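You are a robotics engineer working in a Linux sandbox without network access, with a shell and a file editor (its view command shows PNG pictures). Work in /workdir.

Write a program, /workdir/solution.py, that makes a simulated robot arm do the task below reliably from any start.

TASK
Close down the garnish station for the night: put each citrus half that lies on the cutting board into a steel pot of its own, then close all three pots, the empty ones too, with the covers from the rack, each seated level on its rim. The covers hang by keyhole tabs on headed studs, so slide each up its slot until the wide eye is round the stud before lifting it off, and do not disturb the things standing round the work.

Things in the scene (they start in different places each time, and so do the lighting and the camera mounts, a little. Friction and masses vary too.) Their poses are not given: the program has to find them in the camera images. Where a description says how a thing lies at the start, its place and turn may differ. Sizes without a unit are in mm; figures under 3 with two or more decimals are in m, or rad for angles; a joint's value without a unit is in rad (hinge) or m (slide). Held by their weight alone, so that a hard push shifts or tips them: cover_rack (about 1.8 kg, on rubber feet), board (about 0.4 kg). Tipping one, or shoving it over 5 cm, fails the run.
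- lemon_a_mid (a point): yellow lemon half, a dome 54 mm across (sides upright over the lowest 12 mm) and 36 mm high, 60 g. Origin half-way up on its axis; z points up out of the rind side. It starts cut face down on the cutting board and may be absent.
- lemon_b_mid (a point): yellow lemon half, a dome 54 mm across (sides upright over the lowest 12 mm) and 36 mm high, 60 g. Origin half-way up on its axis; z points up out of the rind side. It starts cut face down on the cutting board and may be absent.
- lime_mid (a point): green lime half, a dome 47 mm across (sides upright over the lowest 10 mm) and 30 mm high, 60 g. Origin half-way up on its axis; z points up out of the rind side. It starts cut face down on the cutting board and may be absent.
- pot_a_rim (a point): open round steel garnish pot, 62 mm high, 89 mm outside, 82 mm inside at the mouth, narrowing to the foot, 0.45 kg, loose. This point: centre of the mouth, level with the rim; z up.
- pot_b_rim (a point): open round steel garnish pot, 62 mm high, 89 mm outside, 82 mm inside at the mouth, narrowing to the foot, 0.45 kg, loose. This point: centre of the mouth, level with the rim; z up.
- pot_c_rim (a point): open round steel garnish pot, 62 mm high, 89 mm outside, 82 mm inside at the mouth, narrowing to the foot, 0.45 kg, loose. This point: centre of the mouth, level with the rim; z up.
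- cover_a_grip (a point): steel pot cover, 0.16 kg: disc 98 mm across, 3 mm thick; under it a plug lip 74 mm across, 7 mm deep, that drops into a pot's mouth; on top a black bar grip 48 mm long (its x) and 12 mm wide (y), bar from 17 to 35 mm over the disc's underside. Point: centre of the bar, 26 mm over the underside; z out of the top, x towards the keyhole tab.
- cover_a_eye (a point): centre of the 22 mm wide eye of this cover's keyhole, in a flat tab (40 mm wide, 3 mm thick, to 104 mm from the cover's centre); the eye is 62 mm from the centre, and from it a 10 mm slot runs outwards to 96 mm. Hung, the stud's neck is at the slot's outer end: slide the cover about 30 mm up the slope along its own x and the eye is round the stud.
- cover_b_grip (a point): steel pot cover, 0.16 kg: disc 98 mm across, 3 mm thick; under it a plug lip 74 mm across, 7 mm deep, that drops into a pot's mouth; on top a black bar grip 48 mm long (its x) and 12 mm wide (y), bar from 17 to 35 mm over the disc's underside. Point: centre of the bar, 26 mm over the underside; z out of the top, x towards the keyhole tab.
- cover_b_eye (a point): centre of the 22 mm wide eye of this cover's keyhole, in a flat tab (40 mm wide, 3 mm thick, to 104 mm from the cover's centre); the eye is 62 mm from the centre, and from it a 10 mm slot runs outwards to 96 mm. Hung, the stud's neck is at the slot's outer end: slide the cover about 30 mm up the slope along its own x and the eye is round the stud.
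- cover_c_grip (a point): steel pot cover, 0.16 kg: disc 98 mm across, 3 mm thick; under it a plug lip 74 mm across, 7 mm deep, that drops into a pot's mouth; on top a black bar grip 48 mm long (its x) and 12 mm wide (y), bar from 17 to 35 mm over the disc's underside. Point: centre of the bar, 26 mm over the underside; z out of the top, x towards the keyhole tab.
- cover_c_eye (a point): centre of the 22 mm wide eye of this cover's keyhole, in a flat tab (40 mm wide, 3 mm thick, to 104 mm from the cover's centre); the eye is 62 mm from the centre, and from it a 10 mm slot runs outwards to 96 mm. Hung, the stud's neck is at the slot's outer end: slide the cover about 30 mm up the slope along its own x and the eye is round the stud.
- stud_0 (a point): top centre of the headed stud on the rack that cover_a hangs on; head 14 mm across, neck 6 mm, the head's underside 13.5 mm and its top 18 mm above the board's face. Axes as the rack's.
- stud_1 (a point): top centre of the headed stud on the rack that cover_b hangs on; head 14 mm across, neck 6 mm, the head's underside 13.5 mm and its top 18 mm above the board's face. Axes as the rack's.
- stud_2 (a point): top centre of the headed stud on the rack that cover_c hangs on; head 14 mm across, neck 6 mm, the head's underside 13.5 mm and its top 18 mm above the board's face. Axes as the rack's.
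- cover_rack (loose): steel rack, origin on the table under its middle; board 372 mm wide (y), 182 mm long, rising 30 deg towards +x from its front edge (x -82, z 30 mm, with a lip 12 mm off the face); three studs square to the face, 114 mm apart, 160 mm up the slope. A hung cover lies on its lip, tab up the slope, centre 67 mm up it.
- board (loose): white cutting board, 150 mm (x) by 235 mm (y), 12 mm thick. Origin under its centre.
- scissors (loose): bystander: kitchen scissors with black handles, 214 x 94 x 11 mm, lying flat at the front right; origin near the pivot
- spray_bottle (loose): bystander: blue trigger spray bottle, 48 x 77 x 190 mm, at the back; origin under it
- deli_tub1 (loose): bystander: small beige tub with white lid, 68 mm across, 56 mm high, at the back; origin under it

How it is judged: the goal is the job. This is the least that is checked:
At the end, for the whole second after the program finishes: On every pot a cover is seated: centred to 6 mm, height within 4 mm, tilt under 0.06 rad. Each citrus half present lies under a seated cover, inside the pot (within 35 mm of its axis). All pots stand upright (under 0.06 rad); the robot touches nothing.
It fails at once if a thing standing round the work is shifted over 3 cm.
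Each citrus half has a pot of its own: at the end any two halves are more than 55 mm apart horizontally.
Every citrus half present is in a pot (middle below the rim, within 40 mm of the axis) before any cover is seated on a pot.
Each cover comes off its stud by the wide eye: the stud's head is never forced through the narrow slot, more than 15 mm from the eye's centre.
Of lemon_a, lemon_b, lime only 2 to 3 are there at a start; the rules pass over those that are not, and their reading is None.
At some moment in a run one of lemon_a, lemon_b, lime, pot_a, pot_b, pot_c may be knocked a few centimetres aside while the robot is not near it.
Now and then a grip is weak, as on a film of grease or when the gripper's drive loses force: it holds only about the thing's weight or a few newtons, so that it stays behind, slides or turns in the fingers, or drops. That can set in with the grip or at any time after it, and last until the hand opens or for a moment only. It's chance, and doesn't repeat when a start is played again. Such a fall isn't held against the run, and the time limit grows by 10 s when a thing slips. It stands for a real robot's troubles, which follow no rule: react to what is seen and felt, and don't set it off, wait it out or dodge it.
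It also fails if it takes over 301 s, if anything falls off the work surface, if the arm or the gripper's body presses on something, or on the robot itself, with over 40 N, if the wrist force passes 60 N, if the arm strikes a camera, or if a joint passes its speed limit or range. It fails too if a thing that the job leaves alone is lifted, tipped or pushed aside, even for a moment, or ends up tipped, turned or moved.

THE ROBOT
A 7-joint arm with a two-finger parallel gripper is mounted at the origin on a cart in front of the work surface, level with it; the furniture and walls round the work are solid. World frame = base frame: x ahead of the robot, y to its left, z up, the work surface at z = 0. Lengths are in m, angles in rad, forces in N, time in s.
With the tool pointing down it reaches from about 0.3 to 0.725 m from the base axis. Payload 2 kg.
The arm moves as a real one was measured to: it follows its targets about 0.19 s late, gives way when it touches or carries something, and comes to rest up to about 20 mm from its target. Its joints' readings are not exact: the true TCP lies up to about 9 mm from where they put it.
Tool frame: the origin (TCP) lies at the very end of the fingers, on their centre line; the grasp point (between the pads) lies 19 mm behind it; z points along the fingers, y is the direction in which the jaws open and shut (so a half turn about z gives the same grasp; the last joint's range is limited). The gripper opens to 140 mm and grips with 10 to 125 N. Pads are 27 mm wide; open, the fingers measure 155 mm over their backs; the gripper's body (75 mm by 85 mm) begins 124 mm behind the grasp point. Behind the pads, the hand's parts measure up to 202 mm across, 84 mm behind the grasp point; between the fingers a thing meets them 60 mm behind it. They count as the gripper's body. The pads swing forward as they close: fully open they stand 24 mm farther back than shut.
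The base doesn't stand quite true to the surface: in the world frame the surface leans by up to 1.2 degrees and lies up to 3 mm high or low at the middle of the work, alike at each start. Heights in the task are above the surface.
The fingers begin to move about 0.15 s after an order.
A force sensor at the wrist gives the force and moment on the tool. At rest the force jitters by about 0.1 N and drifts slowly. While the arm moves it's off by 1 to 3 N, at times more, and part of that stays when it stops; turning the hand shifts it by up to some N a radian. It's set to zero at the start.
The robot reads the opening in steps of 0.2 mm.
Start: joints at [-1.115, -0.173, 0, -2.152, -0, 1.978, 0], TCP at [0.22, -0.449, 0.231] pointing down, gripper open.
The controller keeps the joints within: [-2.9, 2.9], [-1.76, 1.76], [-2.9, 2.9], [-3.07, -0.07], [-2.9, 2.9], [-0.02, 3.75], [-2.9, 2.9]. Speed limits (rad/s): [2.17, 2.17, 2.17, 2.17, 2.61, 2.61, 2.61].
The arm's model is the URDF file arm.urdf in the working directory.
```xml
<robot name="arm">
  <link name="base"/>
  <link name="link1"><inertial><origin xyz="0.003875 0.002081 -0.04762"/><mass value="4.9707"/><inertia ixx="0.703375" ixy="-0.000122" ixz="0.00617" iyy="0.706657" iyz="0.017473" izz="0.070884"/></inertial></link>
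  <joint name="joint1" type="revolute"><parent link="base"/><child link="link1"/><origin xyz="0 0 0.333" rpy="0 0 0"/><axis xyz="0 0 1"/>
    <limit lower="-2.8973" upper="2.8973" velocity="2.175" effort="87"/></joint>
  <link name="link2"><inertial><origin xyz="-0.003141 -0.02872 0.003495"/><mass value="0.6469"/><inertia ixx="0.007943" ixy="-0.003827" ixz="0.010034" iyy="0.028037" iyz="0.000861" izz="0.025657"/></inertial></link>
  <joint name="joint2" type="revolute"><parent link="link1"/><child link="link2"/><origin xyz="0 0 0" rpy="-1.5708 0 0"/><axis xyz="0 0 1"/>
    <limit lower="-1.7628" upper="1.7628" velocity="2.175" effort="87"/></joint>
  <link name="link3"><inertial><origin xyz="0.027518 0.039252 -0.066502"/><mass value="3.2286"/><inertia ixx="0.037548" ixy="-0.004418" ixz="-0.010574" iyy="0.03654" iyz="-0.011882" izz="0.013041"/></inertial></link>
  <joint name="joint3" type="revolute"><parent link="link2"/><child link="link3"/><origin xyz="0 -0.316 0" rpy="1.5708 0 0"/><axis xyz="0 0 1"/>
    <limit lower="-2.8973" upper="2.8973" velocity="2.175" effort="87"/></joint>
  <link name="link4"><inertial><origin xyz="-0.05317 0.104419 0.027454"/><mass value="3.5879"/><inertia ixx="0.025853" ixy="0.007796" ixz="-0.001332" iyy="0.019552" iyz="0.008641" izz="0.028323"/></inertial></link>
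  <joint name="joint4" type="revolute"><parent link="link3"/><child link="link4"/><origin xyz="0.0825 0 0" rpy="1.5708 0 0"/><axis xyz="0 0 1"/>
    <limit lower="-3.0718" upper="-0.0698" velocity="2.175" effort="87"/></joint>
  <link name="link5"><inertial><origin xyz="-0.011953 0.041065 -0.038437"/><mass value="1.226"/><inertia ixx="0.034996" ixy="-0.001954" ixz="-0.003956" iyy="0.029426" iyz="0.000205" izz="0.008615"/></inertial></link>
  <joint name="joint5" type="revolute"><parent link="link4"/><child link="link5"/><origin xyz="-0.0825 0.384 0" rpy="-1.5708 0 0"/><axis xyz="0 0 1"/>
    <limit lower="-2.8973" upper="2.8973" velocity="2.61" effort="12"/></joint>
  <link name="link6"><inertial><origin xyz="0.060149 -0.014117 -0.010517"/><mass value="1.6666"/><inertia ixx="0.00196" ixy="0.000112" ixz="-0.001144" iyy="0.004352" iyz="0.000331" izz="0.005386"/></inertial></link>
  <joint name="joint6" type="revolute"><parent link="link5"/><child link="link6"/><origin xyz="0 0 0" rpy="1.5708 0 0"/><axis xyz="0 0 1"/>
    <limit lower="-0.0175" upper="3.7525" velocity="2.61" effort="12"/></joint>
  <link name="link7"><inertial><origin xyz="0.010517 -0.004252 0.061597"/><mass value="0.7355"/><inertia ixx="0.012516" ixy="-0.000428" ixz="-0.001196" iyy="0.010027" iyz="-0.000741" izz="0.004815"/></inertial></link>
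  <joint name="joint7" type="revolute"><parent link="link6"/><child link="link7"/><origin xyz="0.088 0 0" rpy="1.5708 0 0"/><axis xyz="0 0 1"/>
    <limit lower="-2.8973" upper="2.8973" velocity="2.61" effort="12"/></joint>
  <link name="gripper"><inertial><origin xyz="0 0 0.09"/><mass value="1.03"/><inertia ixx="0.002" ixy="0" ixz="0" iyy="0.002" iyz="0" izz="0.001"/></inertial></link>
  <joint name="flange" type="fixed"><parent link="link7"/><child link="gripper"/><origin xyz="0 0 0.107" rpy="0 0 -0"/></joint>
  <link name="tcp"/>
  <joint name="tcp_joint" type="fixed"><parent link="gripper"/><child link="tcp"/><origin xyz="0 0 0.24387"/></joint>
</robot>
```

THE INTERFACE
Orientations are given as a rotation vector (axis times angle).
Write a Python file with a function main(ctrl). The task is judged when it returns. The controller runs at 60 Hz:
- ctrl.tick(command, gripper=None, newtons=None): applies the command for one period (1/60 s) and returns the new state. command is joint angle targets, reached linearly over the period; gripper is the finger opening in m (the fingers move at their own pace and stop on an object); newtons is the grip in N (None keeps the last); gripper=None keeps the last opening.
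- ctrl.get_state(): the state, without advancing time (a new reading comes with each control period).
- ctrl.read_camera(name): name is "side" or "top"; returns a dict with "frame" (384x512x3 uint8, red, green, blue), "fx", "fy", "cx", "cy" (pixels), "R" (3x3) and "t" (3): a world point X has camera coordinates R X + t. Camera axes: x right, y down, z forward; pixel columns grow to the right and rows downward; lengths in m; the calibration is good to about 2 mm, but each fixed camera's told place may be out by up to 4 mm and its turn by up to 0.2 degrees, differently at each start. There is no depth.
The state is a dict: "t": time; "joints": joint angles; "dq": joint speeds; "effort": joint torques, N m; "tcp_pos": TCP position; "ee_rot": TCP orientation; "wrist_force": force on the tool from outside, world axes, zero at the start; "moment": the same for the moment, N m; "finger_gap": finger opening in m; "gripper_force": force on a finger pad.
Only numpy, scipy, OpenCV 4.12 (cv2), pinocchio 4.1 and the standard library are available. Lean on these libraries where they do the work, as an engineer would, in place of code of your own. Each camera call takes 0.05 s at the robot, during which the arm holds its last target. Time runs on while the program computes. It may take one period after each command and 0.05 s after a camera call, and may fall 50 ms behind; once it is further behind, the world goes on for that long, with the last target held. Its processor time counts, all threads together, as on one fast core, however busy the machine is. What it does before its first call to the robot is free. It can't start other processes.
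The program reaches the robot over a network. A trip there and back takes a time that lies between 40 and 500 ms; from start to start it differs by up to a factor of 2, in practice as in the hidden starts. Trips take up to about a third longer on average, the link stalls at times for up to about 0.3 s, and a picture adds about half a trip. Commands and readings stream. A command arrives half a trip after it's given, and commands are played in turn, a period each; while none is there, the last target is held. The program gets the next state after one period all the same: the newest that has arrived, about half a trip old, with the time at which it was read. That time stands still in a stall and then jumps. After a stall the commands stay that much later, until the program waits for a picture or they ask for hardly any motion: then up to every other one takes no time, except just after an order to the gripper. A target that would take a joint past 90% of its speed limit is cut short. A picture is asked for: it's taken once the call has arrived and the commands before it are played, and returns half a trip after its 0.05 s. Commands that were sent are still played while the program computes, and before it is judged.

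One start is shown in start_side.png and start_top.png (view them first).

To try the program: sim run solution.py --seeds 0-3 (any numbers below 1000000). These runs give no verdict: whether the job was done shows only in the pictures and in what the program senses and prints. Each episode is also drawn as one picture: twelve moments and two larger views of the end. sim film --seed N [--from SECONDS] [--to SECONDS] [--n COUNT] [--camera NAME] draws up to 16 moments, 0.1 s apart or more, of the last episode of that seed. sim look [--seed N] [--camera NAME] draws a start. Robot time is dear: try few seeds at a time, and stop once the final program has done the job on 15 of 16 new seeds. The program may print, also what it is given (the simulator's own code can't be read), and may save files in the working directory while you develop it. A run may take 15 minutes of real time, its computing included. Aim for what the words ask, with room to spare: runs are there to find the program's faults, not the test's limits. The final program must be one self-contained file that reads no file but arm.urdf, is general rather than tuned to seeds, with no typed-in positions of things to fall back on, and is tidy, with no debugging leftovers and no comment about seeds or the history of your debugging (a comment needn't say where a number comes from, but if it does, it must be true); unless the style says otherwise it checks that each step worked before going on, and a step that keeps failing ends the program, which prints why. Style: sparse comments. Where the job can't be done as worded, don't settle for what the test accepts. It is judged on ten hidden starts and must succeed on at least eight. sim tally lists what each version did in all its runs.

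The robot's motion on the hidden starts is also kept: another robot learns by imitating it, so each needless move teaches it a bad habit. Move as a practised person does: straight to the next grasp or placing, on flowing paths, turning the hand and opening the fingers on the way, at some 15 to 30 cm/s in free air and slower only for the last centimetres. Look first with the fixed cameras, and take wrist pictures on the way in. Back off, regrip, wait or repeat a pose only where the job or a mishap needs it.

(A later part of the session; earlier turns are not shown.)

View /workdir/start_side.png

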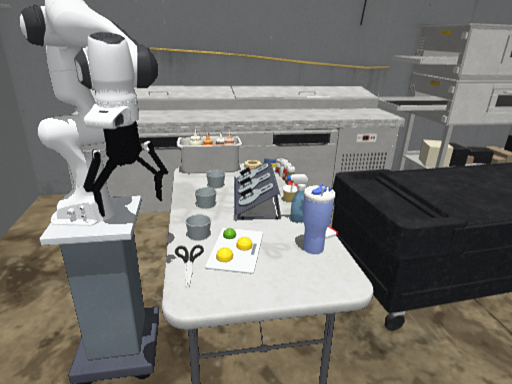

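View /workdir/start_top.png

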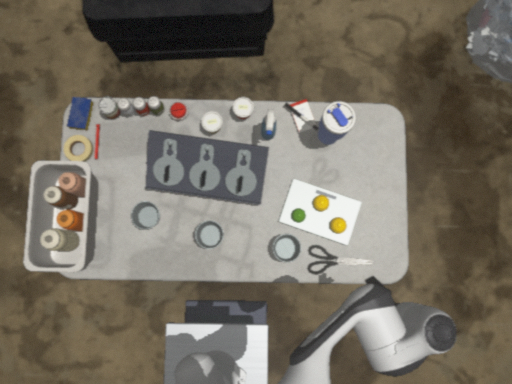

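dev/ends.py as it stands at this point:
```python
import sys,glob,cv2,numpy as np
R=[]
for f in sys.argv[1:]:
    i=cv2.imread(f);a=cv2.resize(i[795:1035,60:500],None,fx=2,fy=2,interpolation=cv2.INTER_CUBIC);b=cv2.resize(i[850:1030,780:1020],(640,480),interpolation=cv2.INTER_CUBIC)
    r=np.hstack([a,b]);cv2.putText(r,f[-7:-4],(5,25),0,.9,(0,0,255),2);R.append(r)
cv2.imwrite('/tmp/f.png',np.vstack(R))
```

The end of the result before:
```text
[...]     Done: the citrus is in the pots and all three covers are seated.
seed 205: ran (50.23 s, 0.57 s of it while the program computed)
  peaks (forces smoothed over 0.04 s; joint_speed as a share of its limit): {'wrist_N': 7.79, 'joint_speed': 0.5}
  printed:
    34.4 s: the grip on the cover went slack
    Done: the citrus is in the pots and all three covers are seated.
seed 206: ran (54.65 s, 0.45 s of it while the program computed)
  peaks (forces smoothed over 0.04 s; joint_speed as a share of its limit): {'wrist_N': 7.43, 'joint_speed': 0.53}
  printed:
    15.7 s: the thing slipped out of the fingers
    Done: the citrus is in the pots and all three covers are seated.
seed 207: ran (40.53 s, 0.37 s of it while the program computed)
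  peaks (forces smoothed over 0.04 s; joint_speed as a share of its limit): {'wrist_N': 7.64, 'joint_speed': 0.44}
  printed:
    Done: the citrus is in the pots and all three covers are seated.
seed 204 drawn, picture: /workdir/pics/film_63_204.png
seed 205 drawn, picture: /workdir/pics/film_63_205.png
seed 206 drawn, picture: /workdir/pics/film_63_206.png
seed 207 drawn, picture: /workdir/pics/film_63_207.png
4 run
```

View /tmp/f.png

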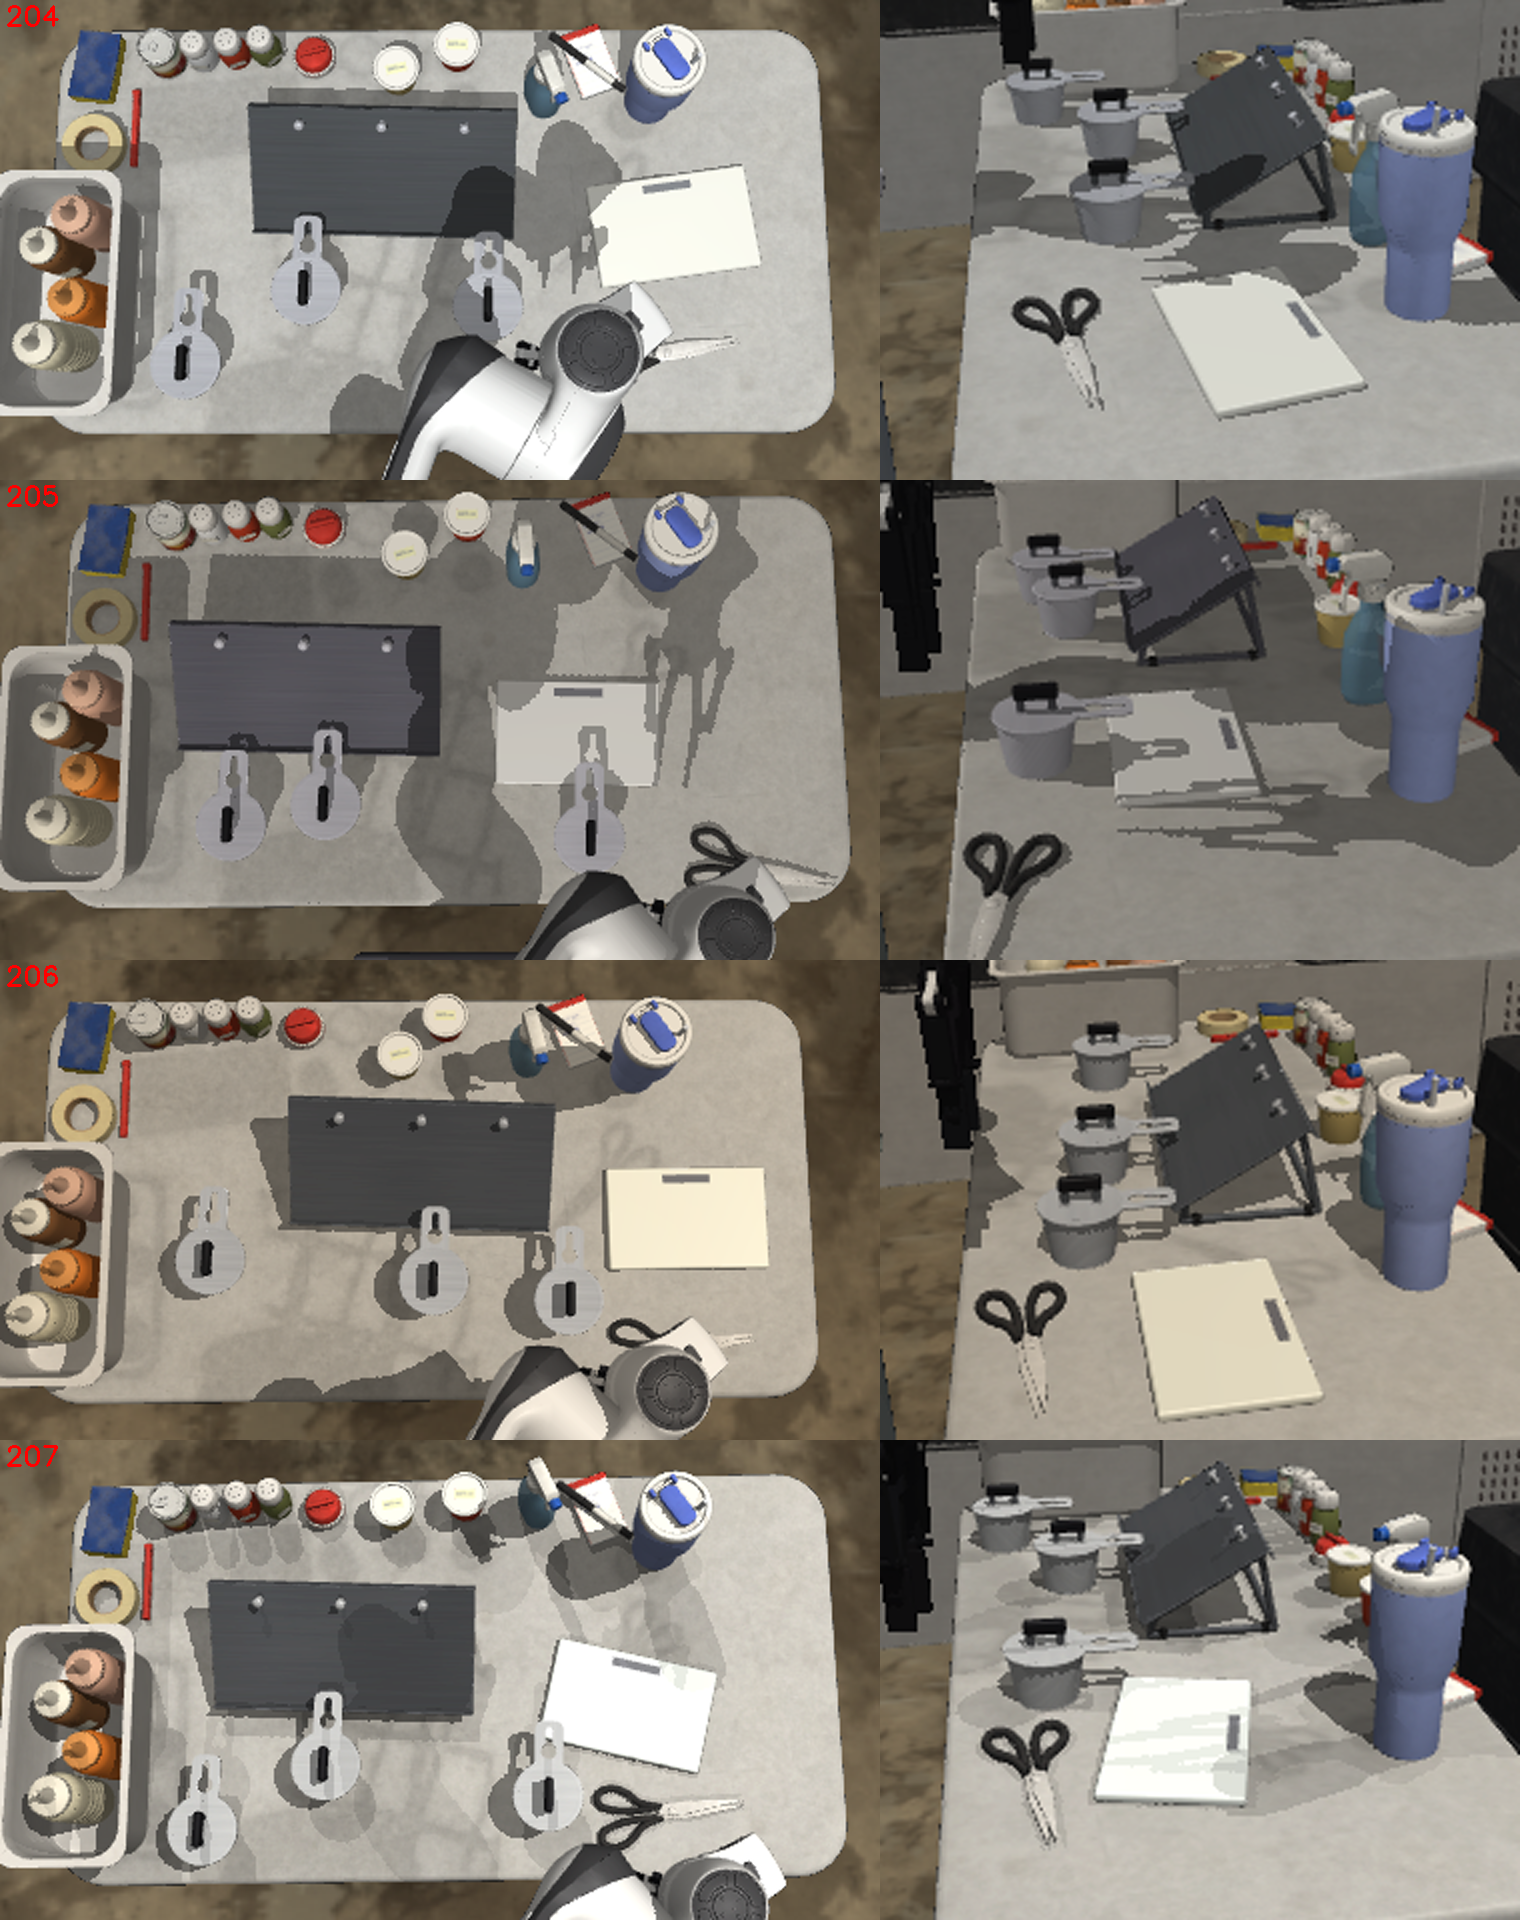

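```bash
cd /workdir && sim run solution.py --seeds 208-211 2>&1 | cut -c1-170; python dev/ends.py pics/film_*_20[89].png pics/film_*_21[01].png
```

View /tmp/f.png

```text
seed 208: ran (39.68 s, 0.4 s of it while the program computed)
  peaks (forces smoothed over 0.04 s; joint_speed as a share of its limit): {'wrist_N': 8.14, 'joint_speed': 0.52}
  printed:
    Done: the citrus is in the pots and all three covers are seated.
seed 209: ran (40.73 s, 0.47 s of it while the program computed)
  peaks (forces smoothed over 0.04 s; joint_speed as a share of its limit): {'wrist_N': 8.15, 'joint_speed': 0.52}
  printed:
    Done: the citrus is in the pots and all three covers are seated.
seed 210: ran (44.52 s, 0.49 s of it while the program computed)
  peaks (forces smoothed over 0.04 s; joint_speed as a share of its limit): {'wrist_N': 7.82, 'joint_speed': 0.42}
  printed:
    20.3 s: the grip on the cover went slack
    Done: the citrus is in the pots and all three covers are seated.
seed 211: ran (56.75 s, 0.78 s of it while the program computed)
  peaks (forces smoothed over 0.04 s; joint_speed as a share of its limit): {'wrist_N': 7.96, 'joint_speed': 0.44}
  printed:
    47.9 s: the cover did not seat
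    51.3 s: the cover has shifted in the fingers
    Done: the citrus is in the pots and all three covers are seated.
seed 208 drawn, picture: /workdir/pics/film_67_208.png
seed 209 drawn, picture: /workdir/pics/film_67_209.png
seed 210 drawn, picture: /workdir/pics/film_67_210.png
seed 211 drawn, picture: /workdir/pics/film_67_211.png
4 run
```

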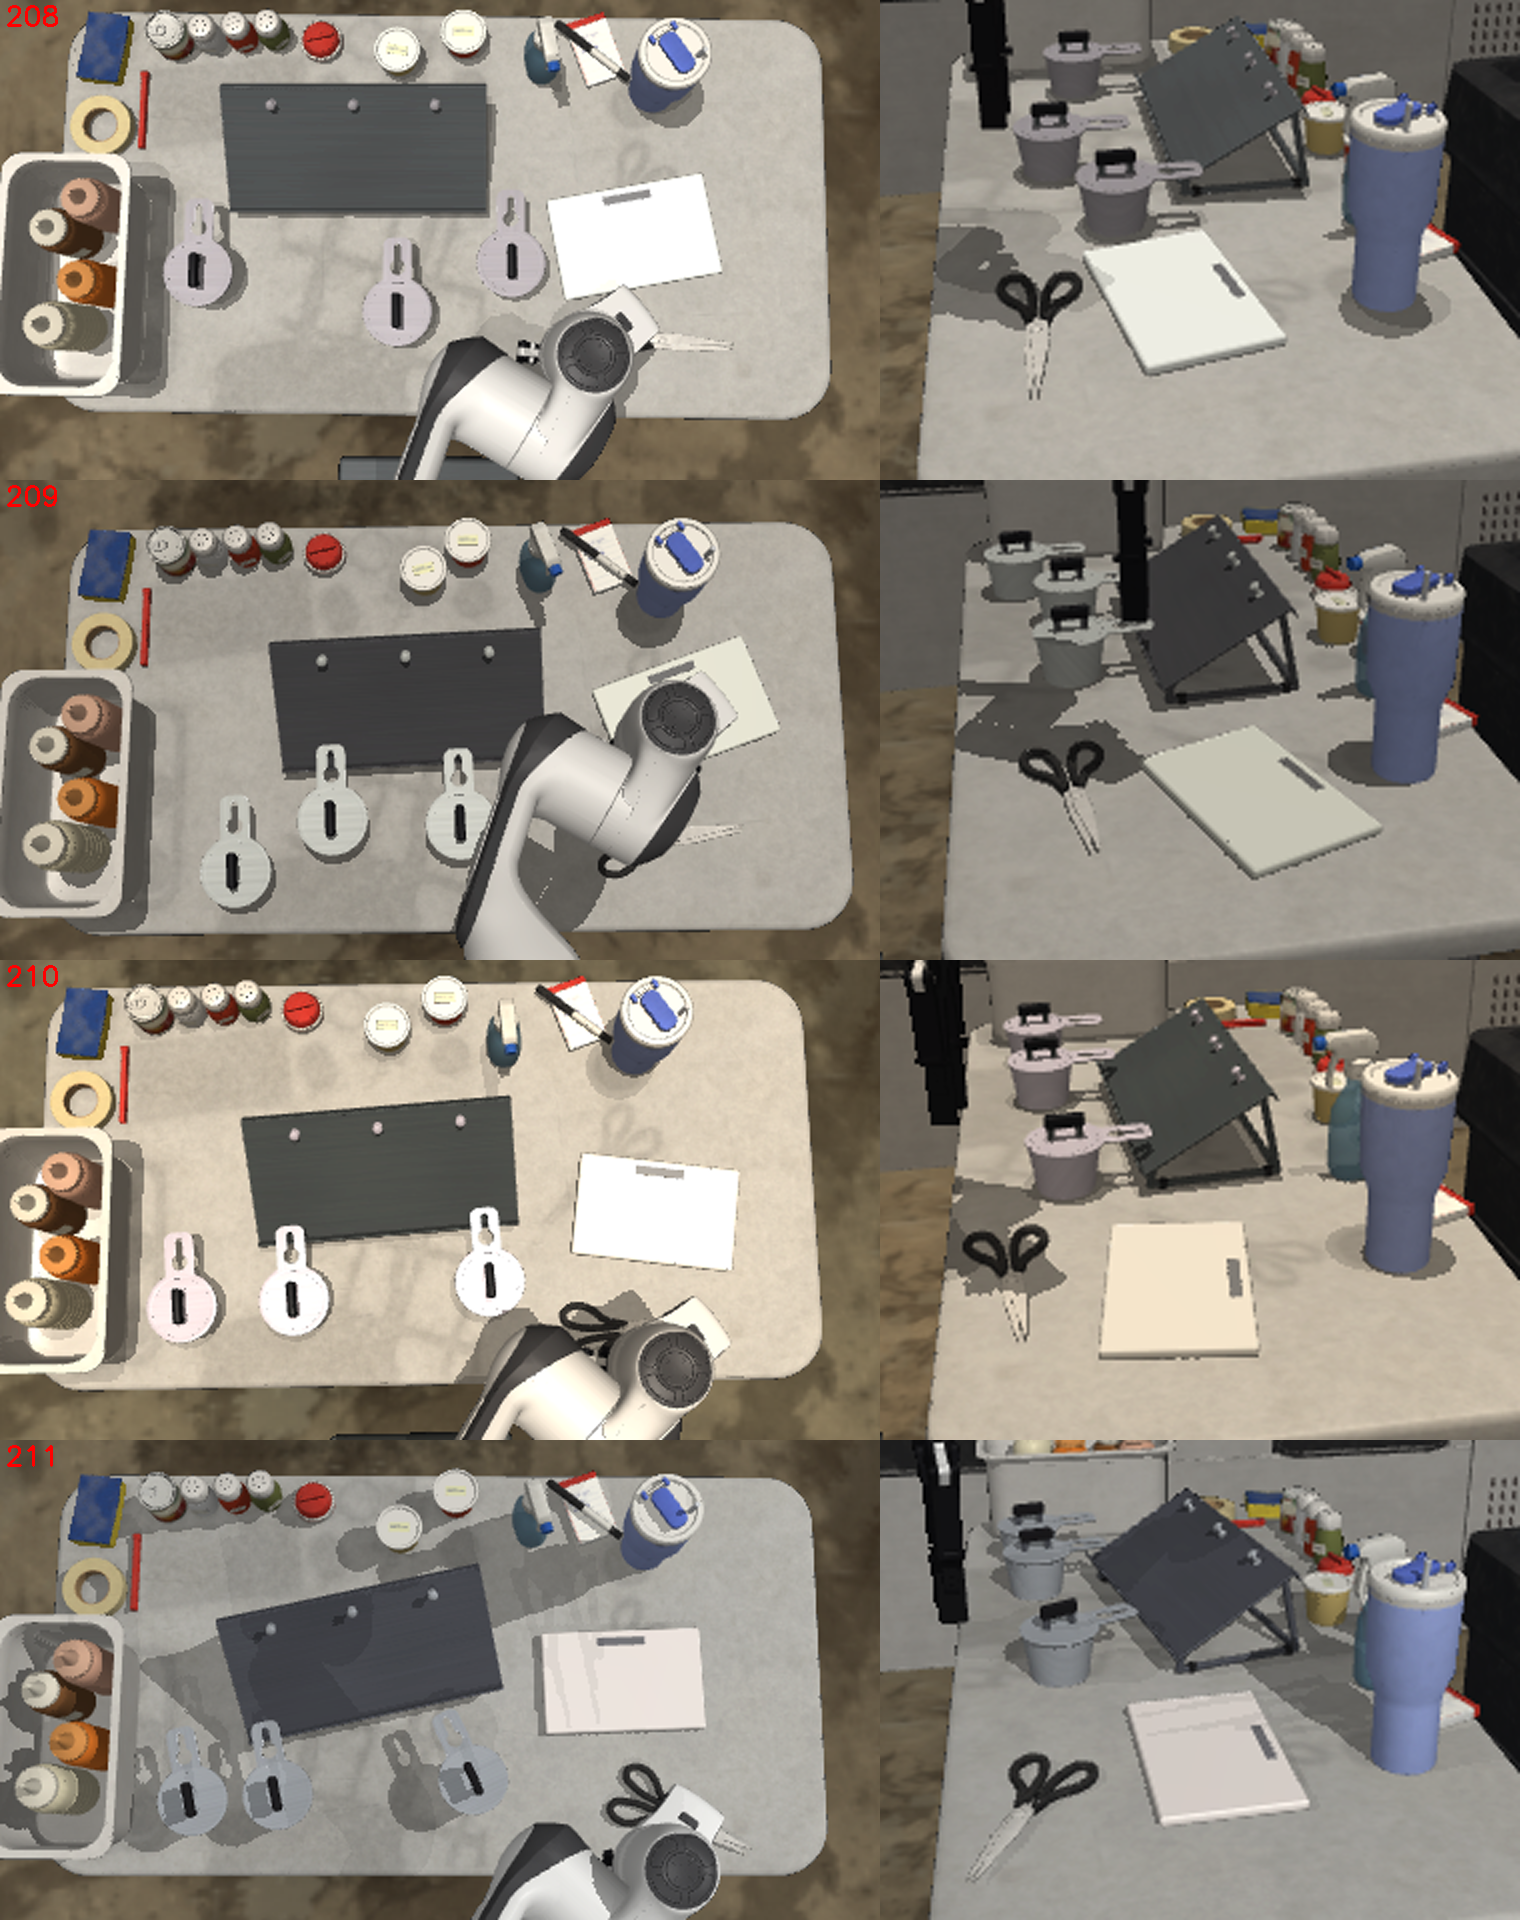

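```bash
cd /workdir && sim film --seed 211 --from 45.5 --to 56.7 --n 16 --camera side; python - <<'E'
import cv2,glob,os,numpy as np
f=max(glob.glob('/workdir/pics/part_*211.png'),key=os.path.getmtime);i=cv2.imread(f)
T=[cv2.resize(i[r*225+85:r*225+150,c*300+100:c*300+175],None,fx=5,fy=5,interpolation=cv2.INTER_CUBIC) for r in range(4) for c in range(4)]
a=np.vstack([np.hstack(T[k:k+4]) for k in range(0,16,4)])
e=cv2.imread('/workdir/pics/film_67_211.png')[865:965,805:955]
cv2.imwrite('/tmp/f.png',np.vstack([a,cv2.resize(e,(1500,1000),interpolation=cv2.INTER_CUBIC)[150:950]]))
E
```

View /tmp/f.png

```text
picture: /workdir/pics/part_1_211.png
```

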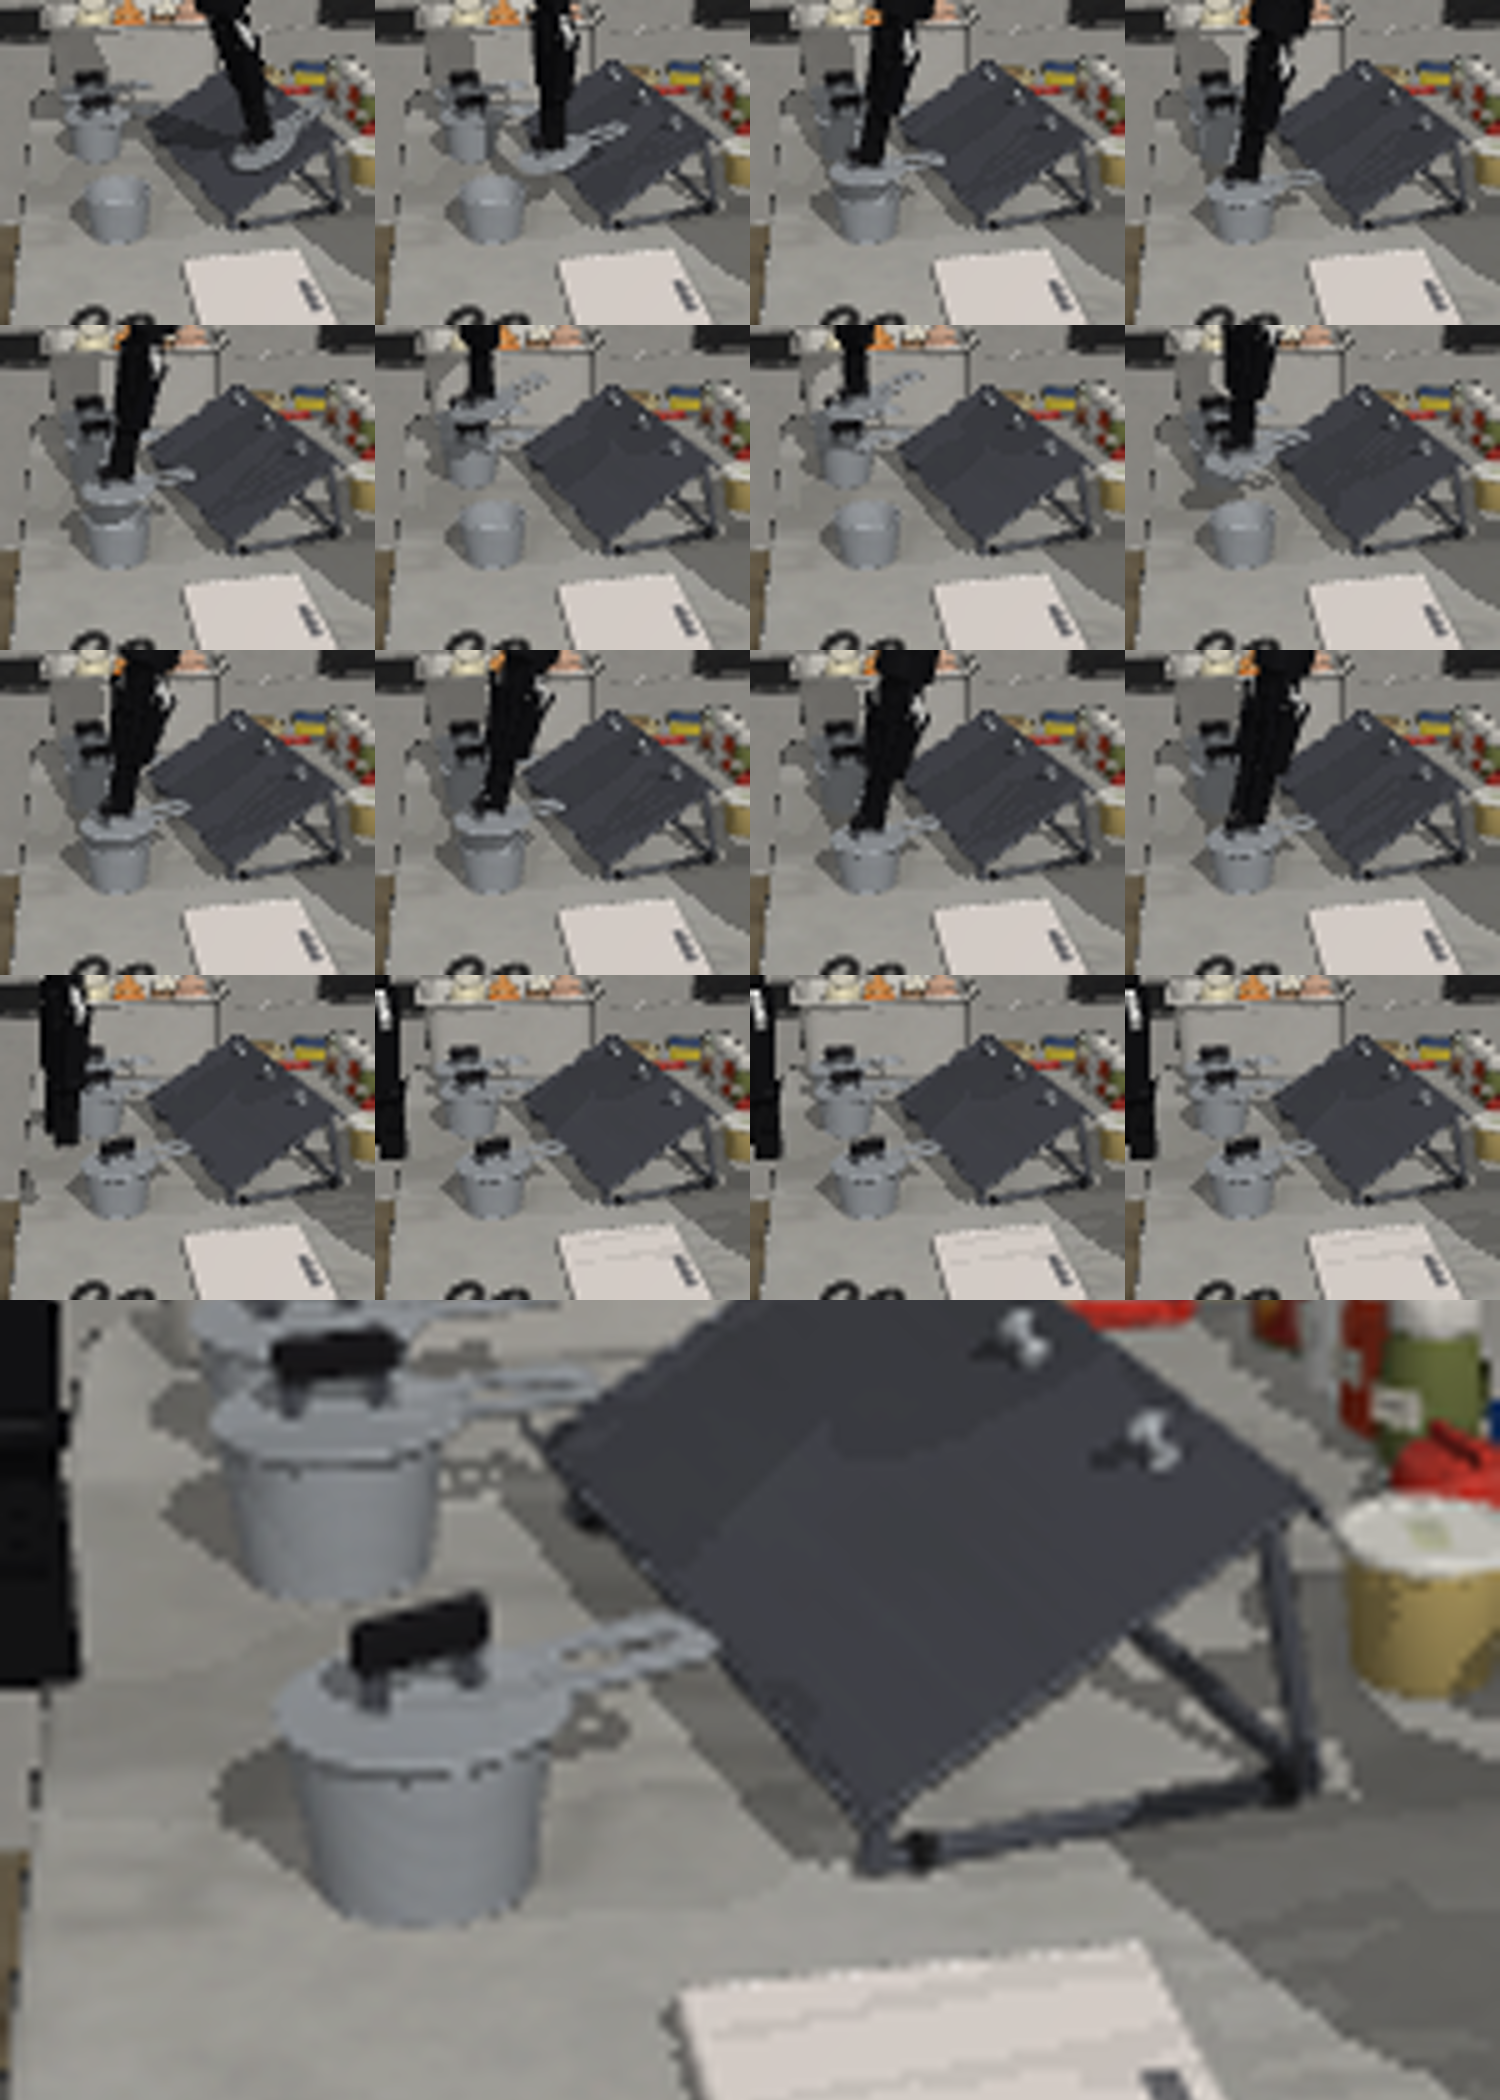

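```bash
cd /workdir && sim run solution.py --seeds 212-215 2>&1 | cut -c1-170; python dev/ends.py pics/film_*_21[2-5].png; sim tally
```

View /tmp/f.png

```text
seed 212: ran (48.43 s, 0.39 s of it while the program computed)
  peaks (forces smoothed over 0.04 s; joint_speed as a share of its limit): {'wrist_N': 7.66, 'joint_speed': 0.49}
  printed:
    Done: the citrus is in the pots and all three covers are seated.
seed 213: ran (39.38 s, 0.43 s of it while the program computed)
  peaks (forces smoothed over 0.04 s; joint_speed as a share of its limit): {'wrist_N': 7.93, 'joint_speed': 0.49}
  printed:
    Done: the citrus is in the pots and all three covers are seated.
seed 214: ran (49.16 s, 0.57 s of it while the program computed)
  peaks (forces smoothed over 0.04 s; joint_speed as a share of its limit): {'wrist_N': 7.78, 'joint_speed': 0.51}
  printed:
    Done: the citrus is in the pots and all three covers are seated.
seed 215: ran (41.08 s, 0.51 s of it while the program computed)
  peaks (forces smoothed over 0.04 s; joint_speed as a share of its limit): {'wrist_N': 7.94, 'joint_speed': 0.48}
  printed:
    Done: the citrus is in the pots and all three covers are seated.
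seed 212 drawn, picture: /workdir/pics/film_71_212.png
seed 213 drawn, picture: /workdir/pics/film_71_213.png
seed 214 drawn, picture: /workdir/pics/film_71_214.png
seed 215 drawn, picture: /workdir/pics/film_71_215.png
4 run
version 1, dev/cap.py: 32 runs, on seeds 0-7,100-123; peak wrist force 0 N, highest fall 0 mm, largest shift of a thing to be left alone 0 mm
version 2, dev/exp1.py: 1 runs, on seeds 0; peak wrist force 1 N, highest fall 1 mm, largest shift of a thing to be left alone 0 mm
version 3, dev/rec.py: 14 runs, on seeds 0-3,110-111,117,123; peak wrist force 13 N, highest fall 45 mm, largest shift of a thing to be left alone 0 mm
version 4, dev/inj.py: 4 runs, on seeds 4-7; peak wrist force 12 N, highest fall 64 mm, largest shift of a thing to be left alone 19 mm
version 5, dev/knock.py: 4 runs, on seeds 102,104,112,114; peak wrist force 8 N, highest fall 26 mm, largest shift of a thing to be left alone 0 mm
version 6, solution.py as it stands: 16 runs, on seeds 200-215; peak wrist force 8 N, highest fall 26 mm, largest shift of a thing to be left alone 0 mm
```

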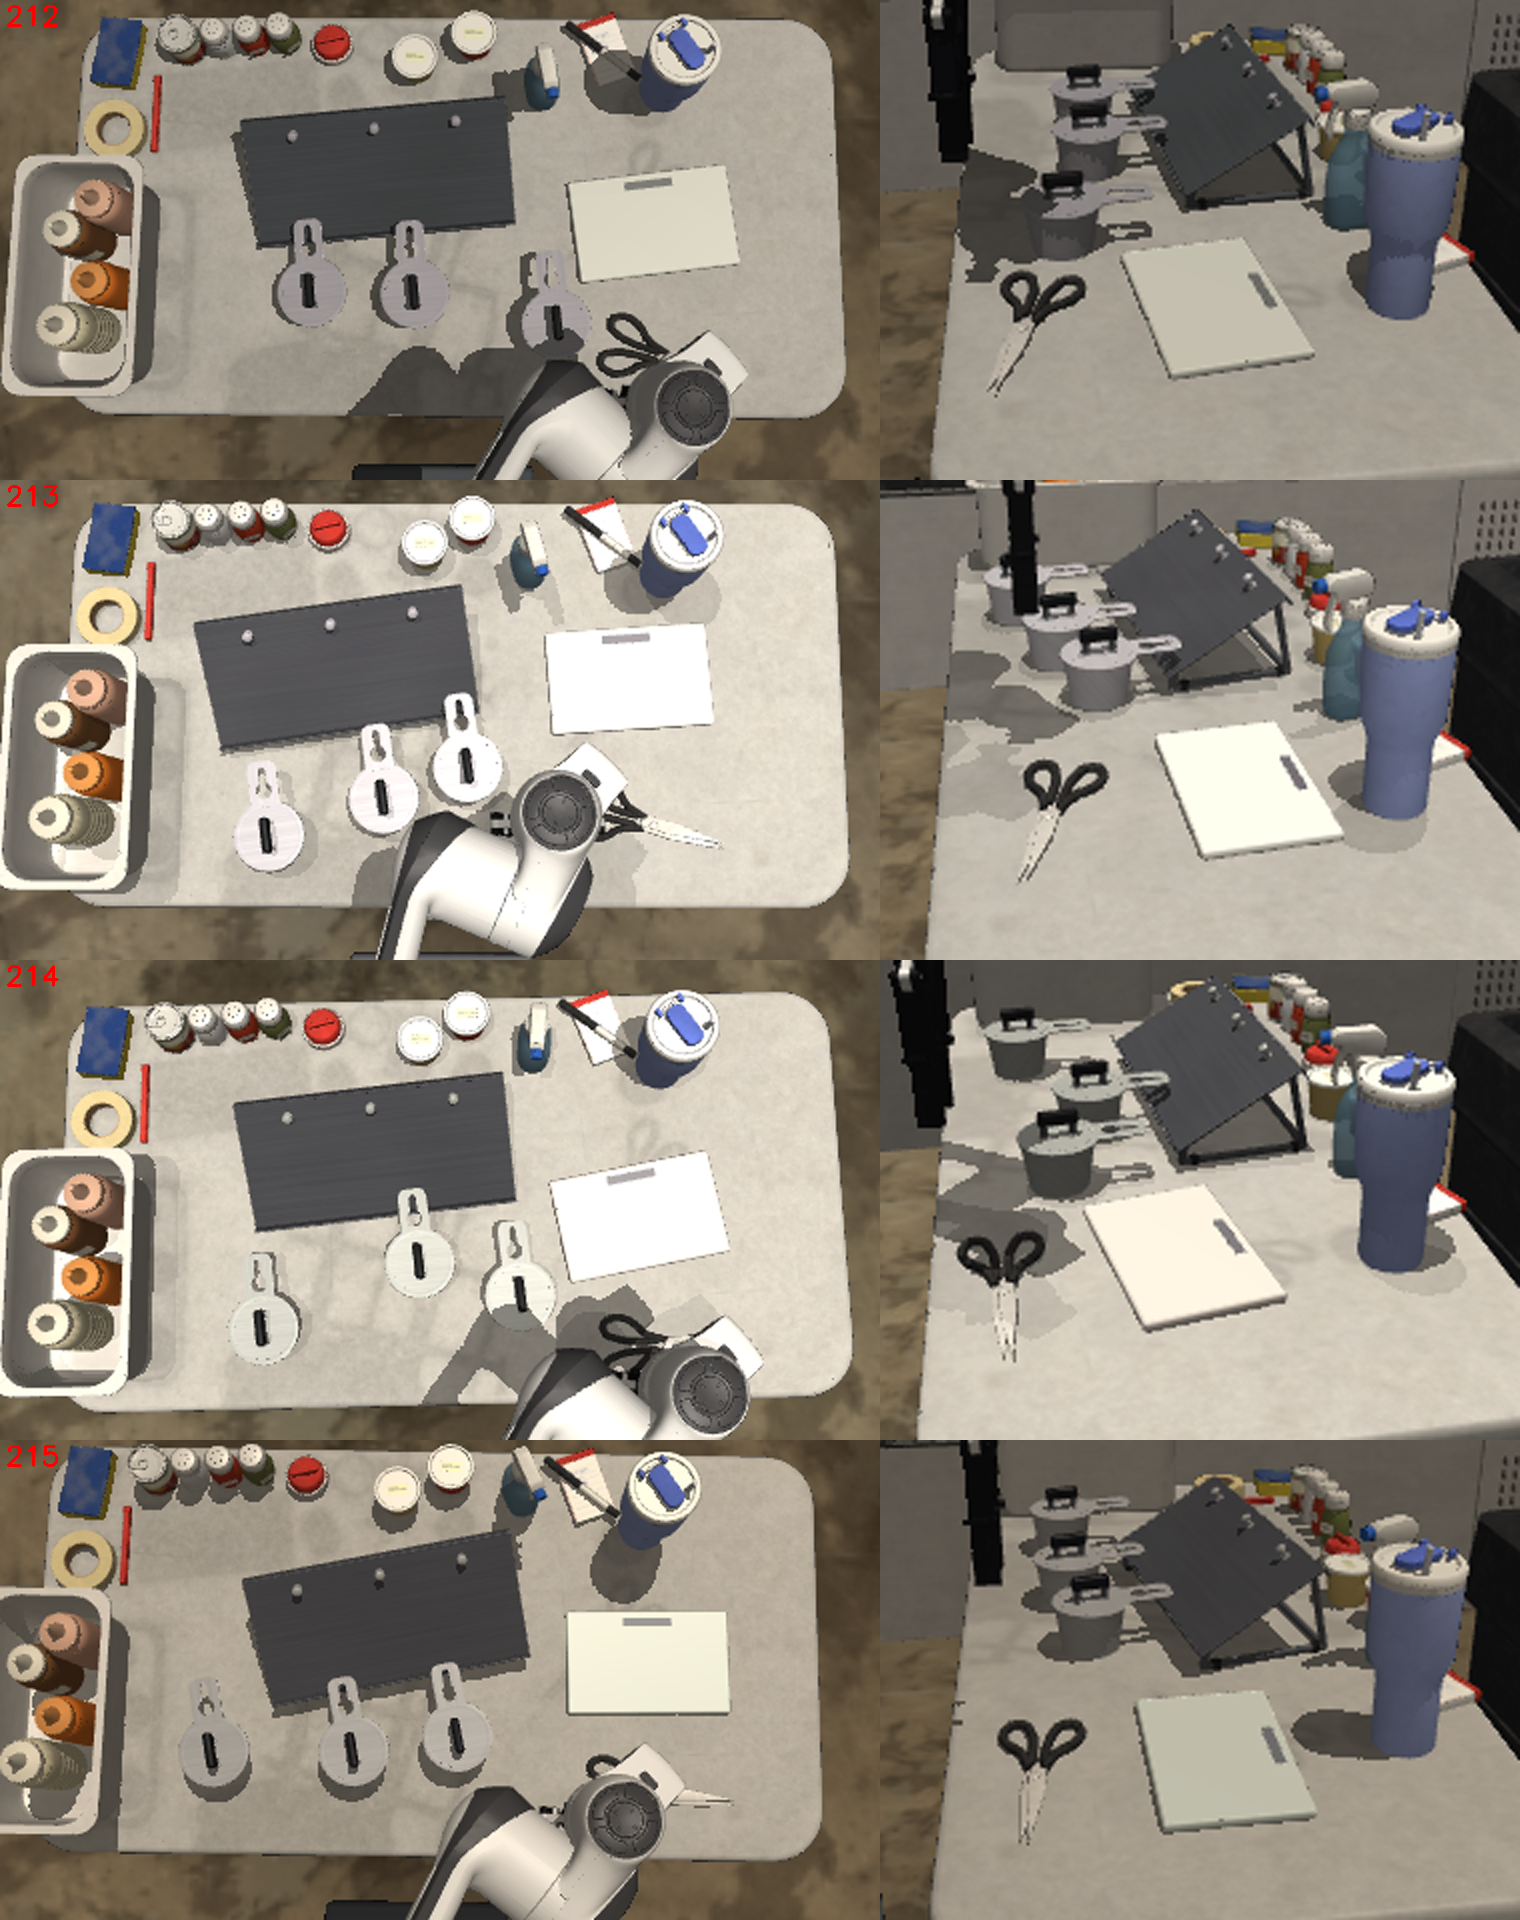

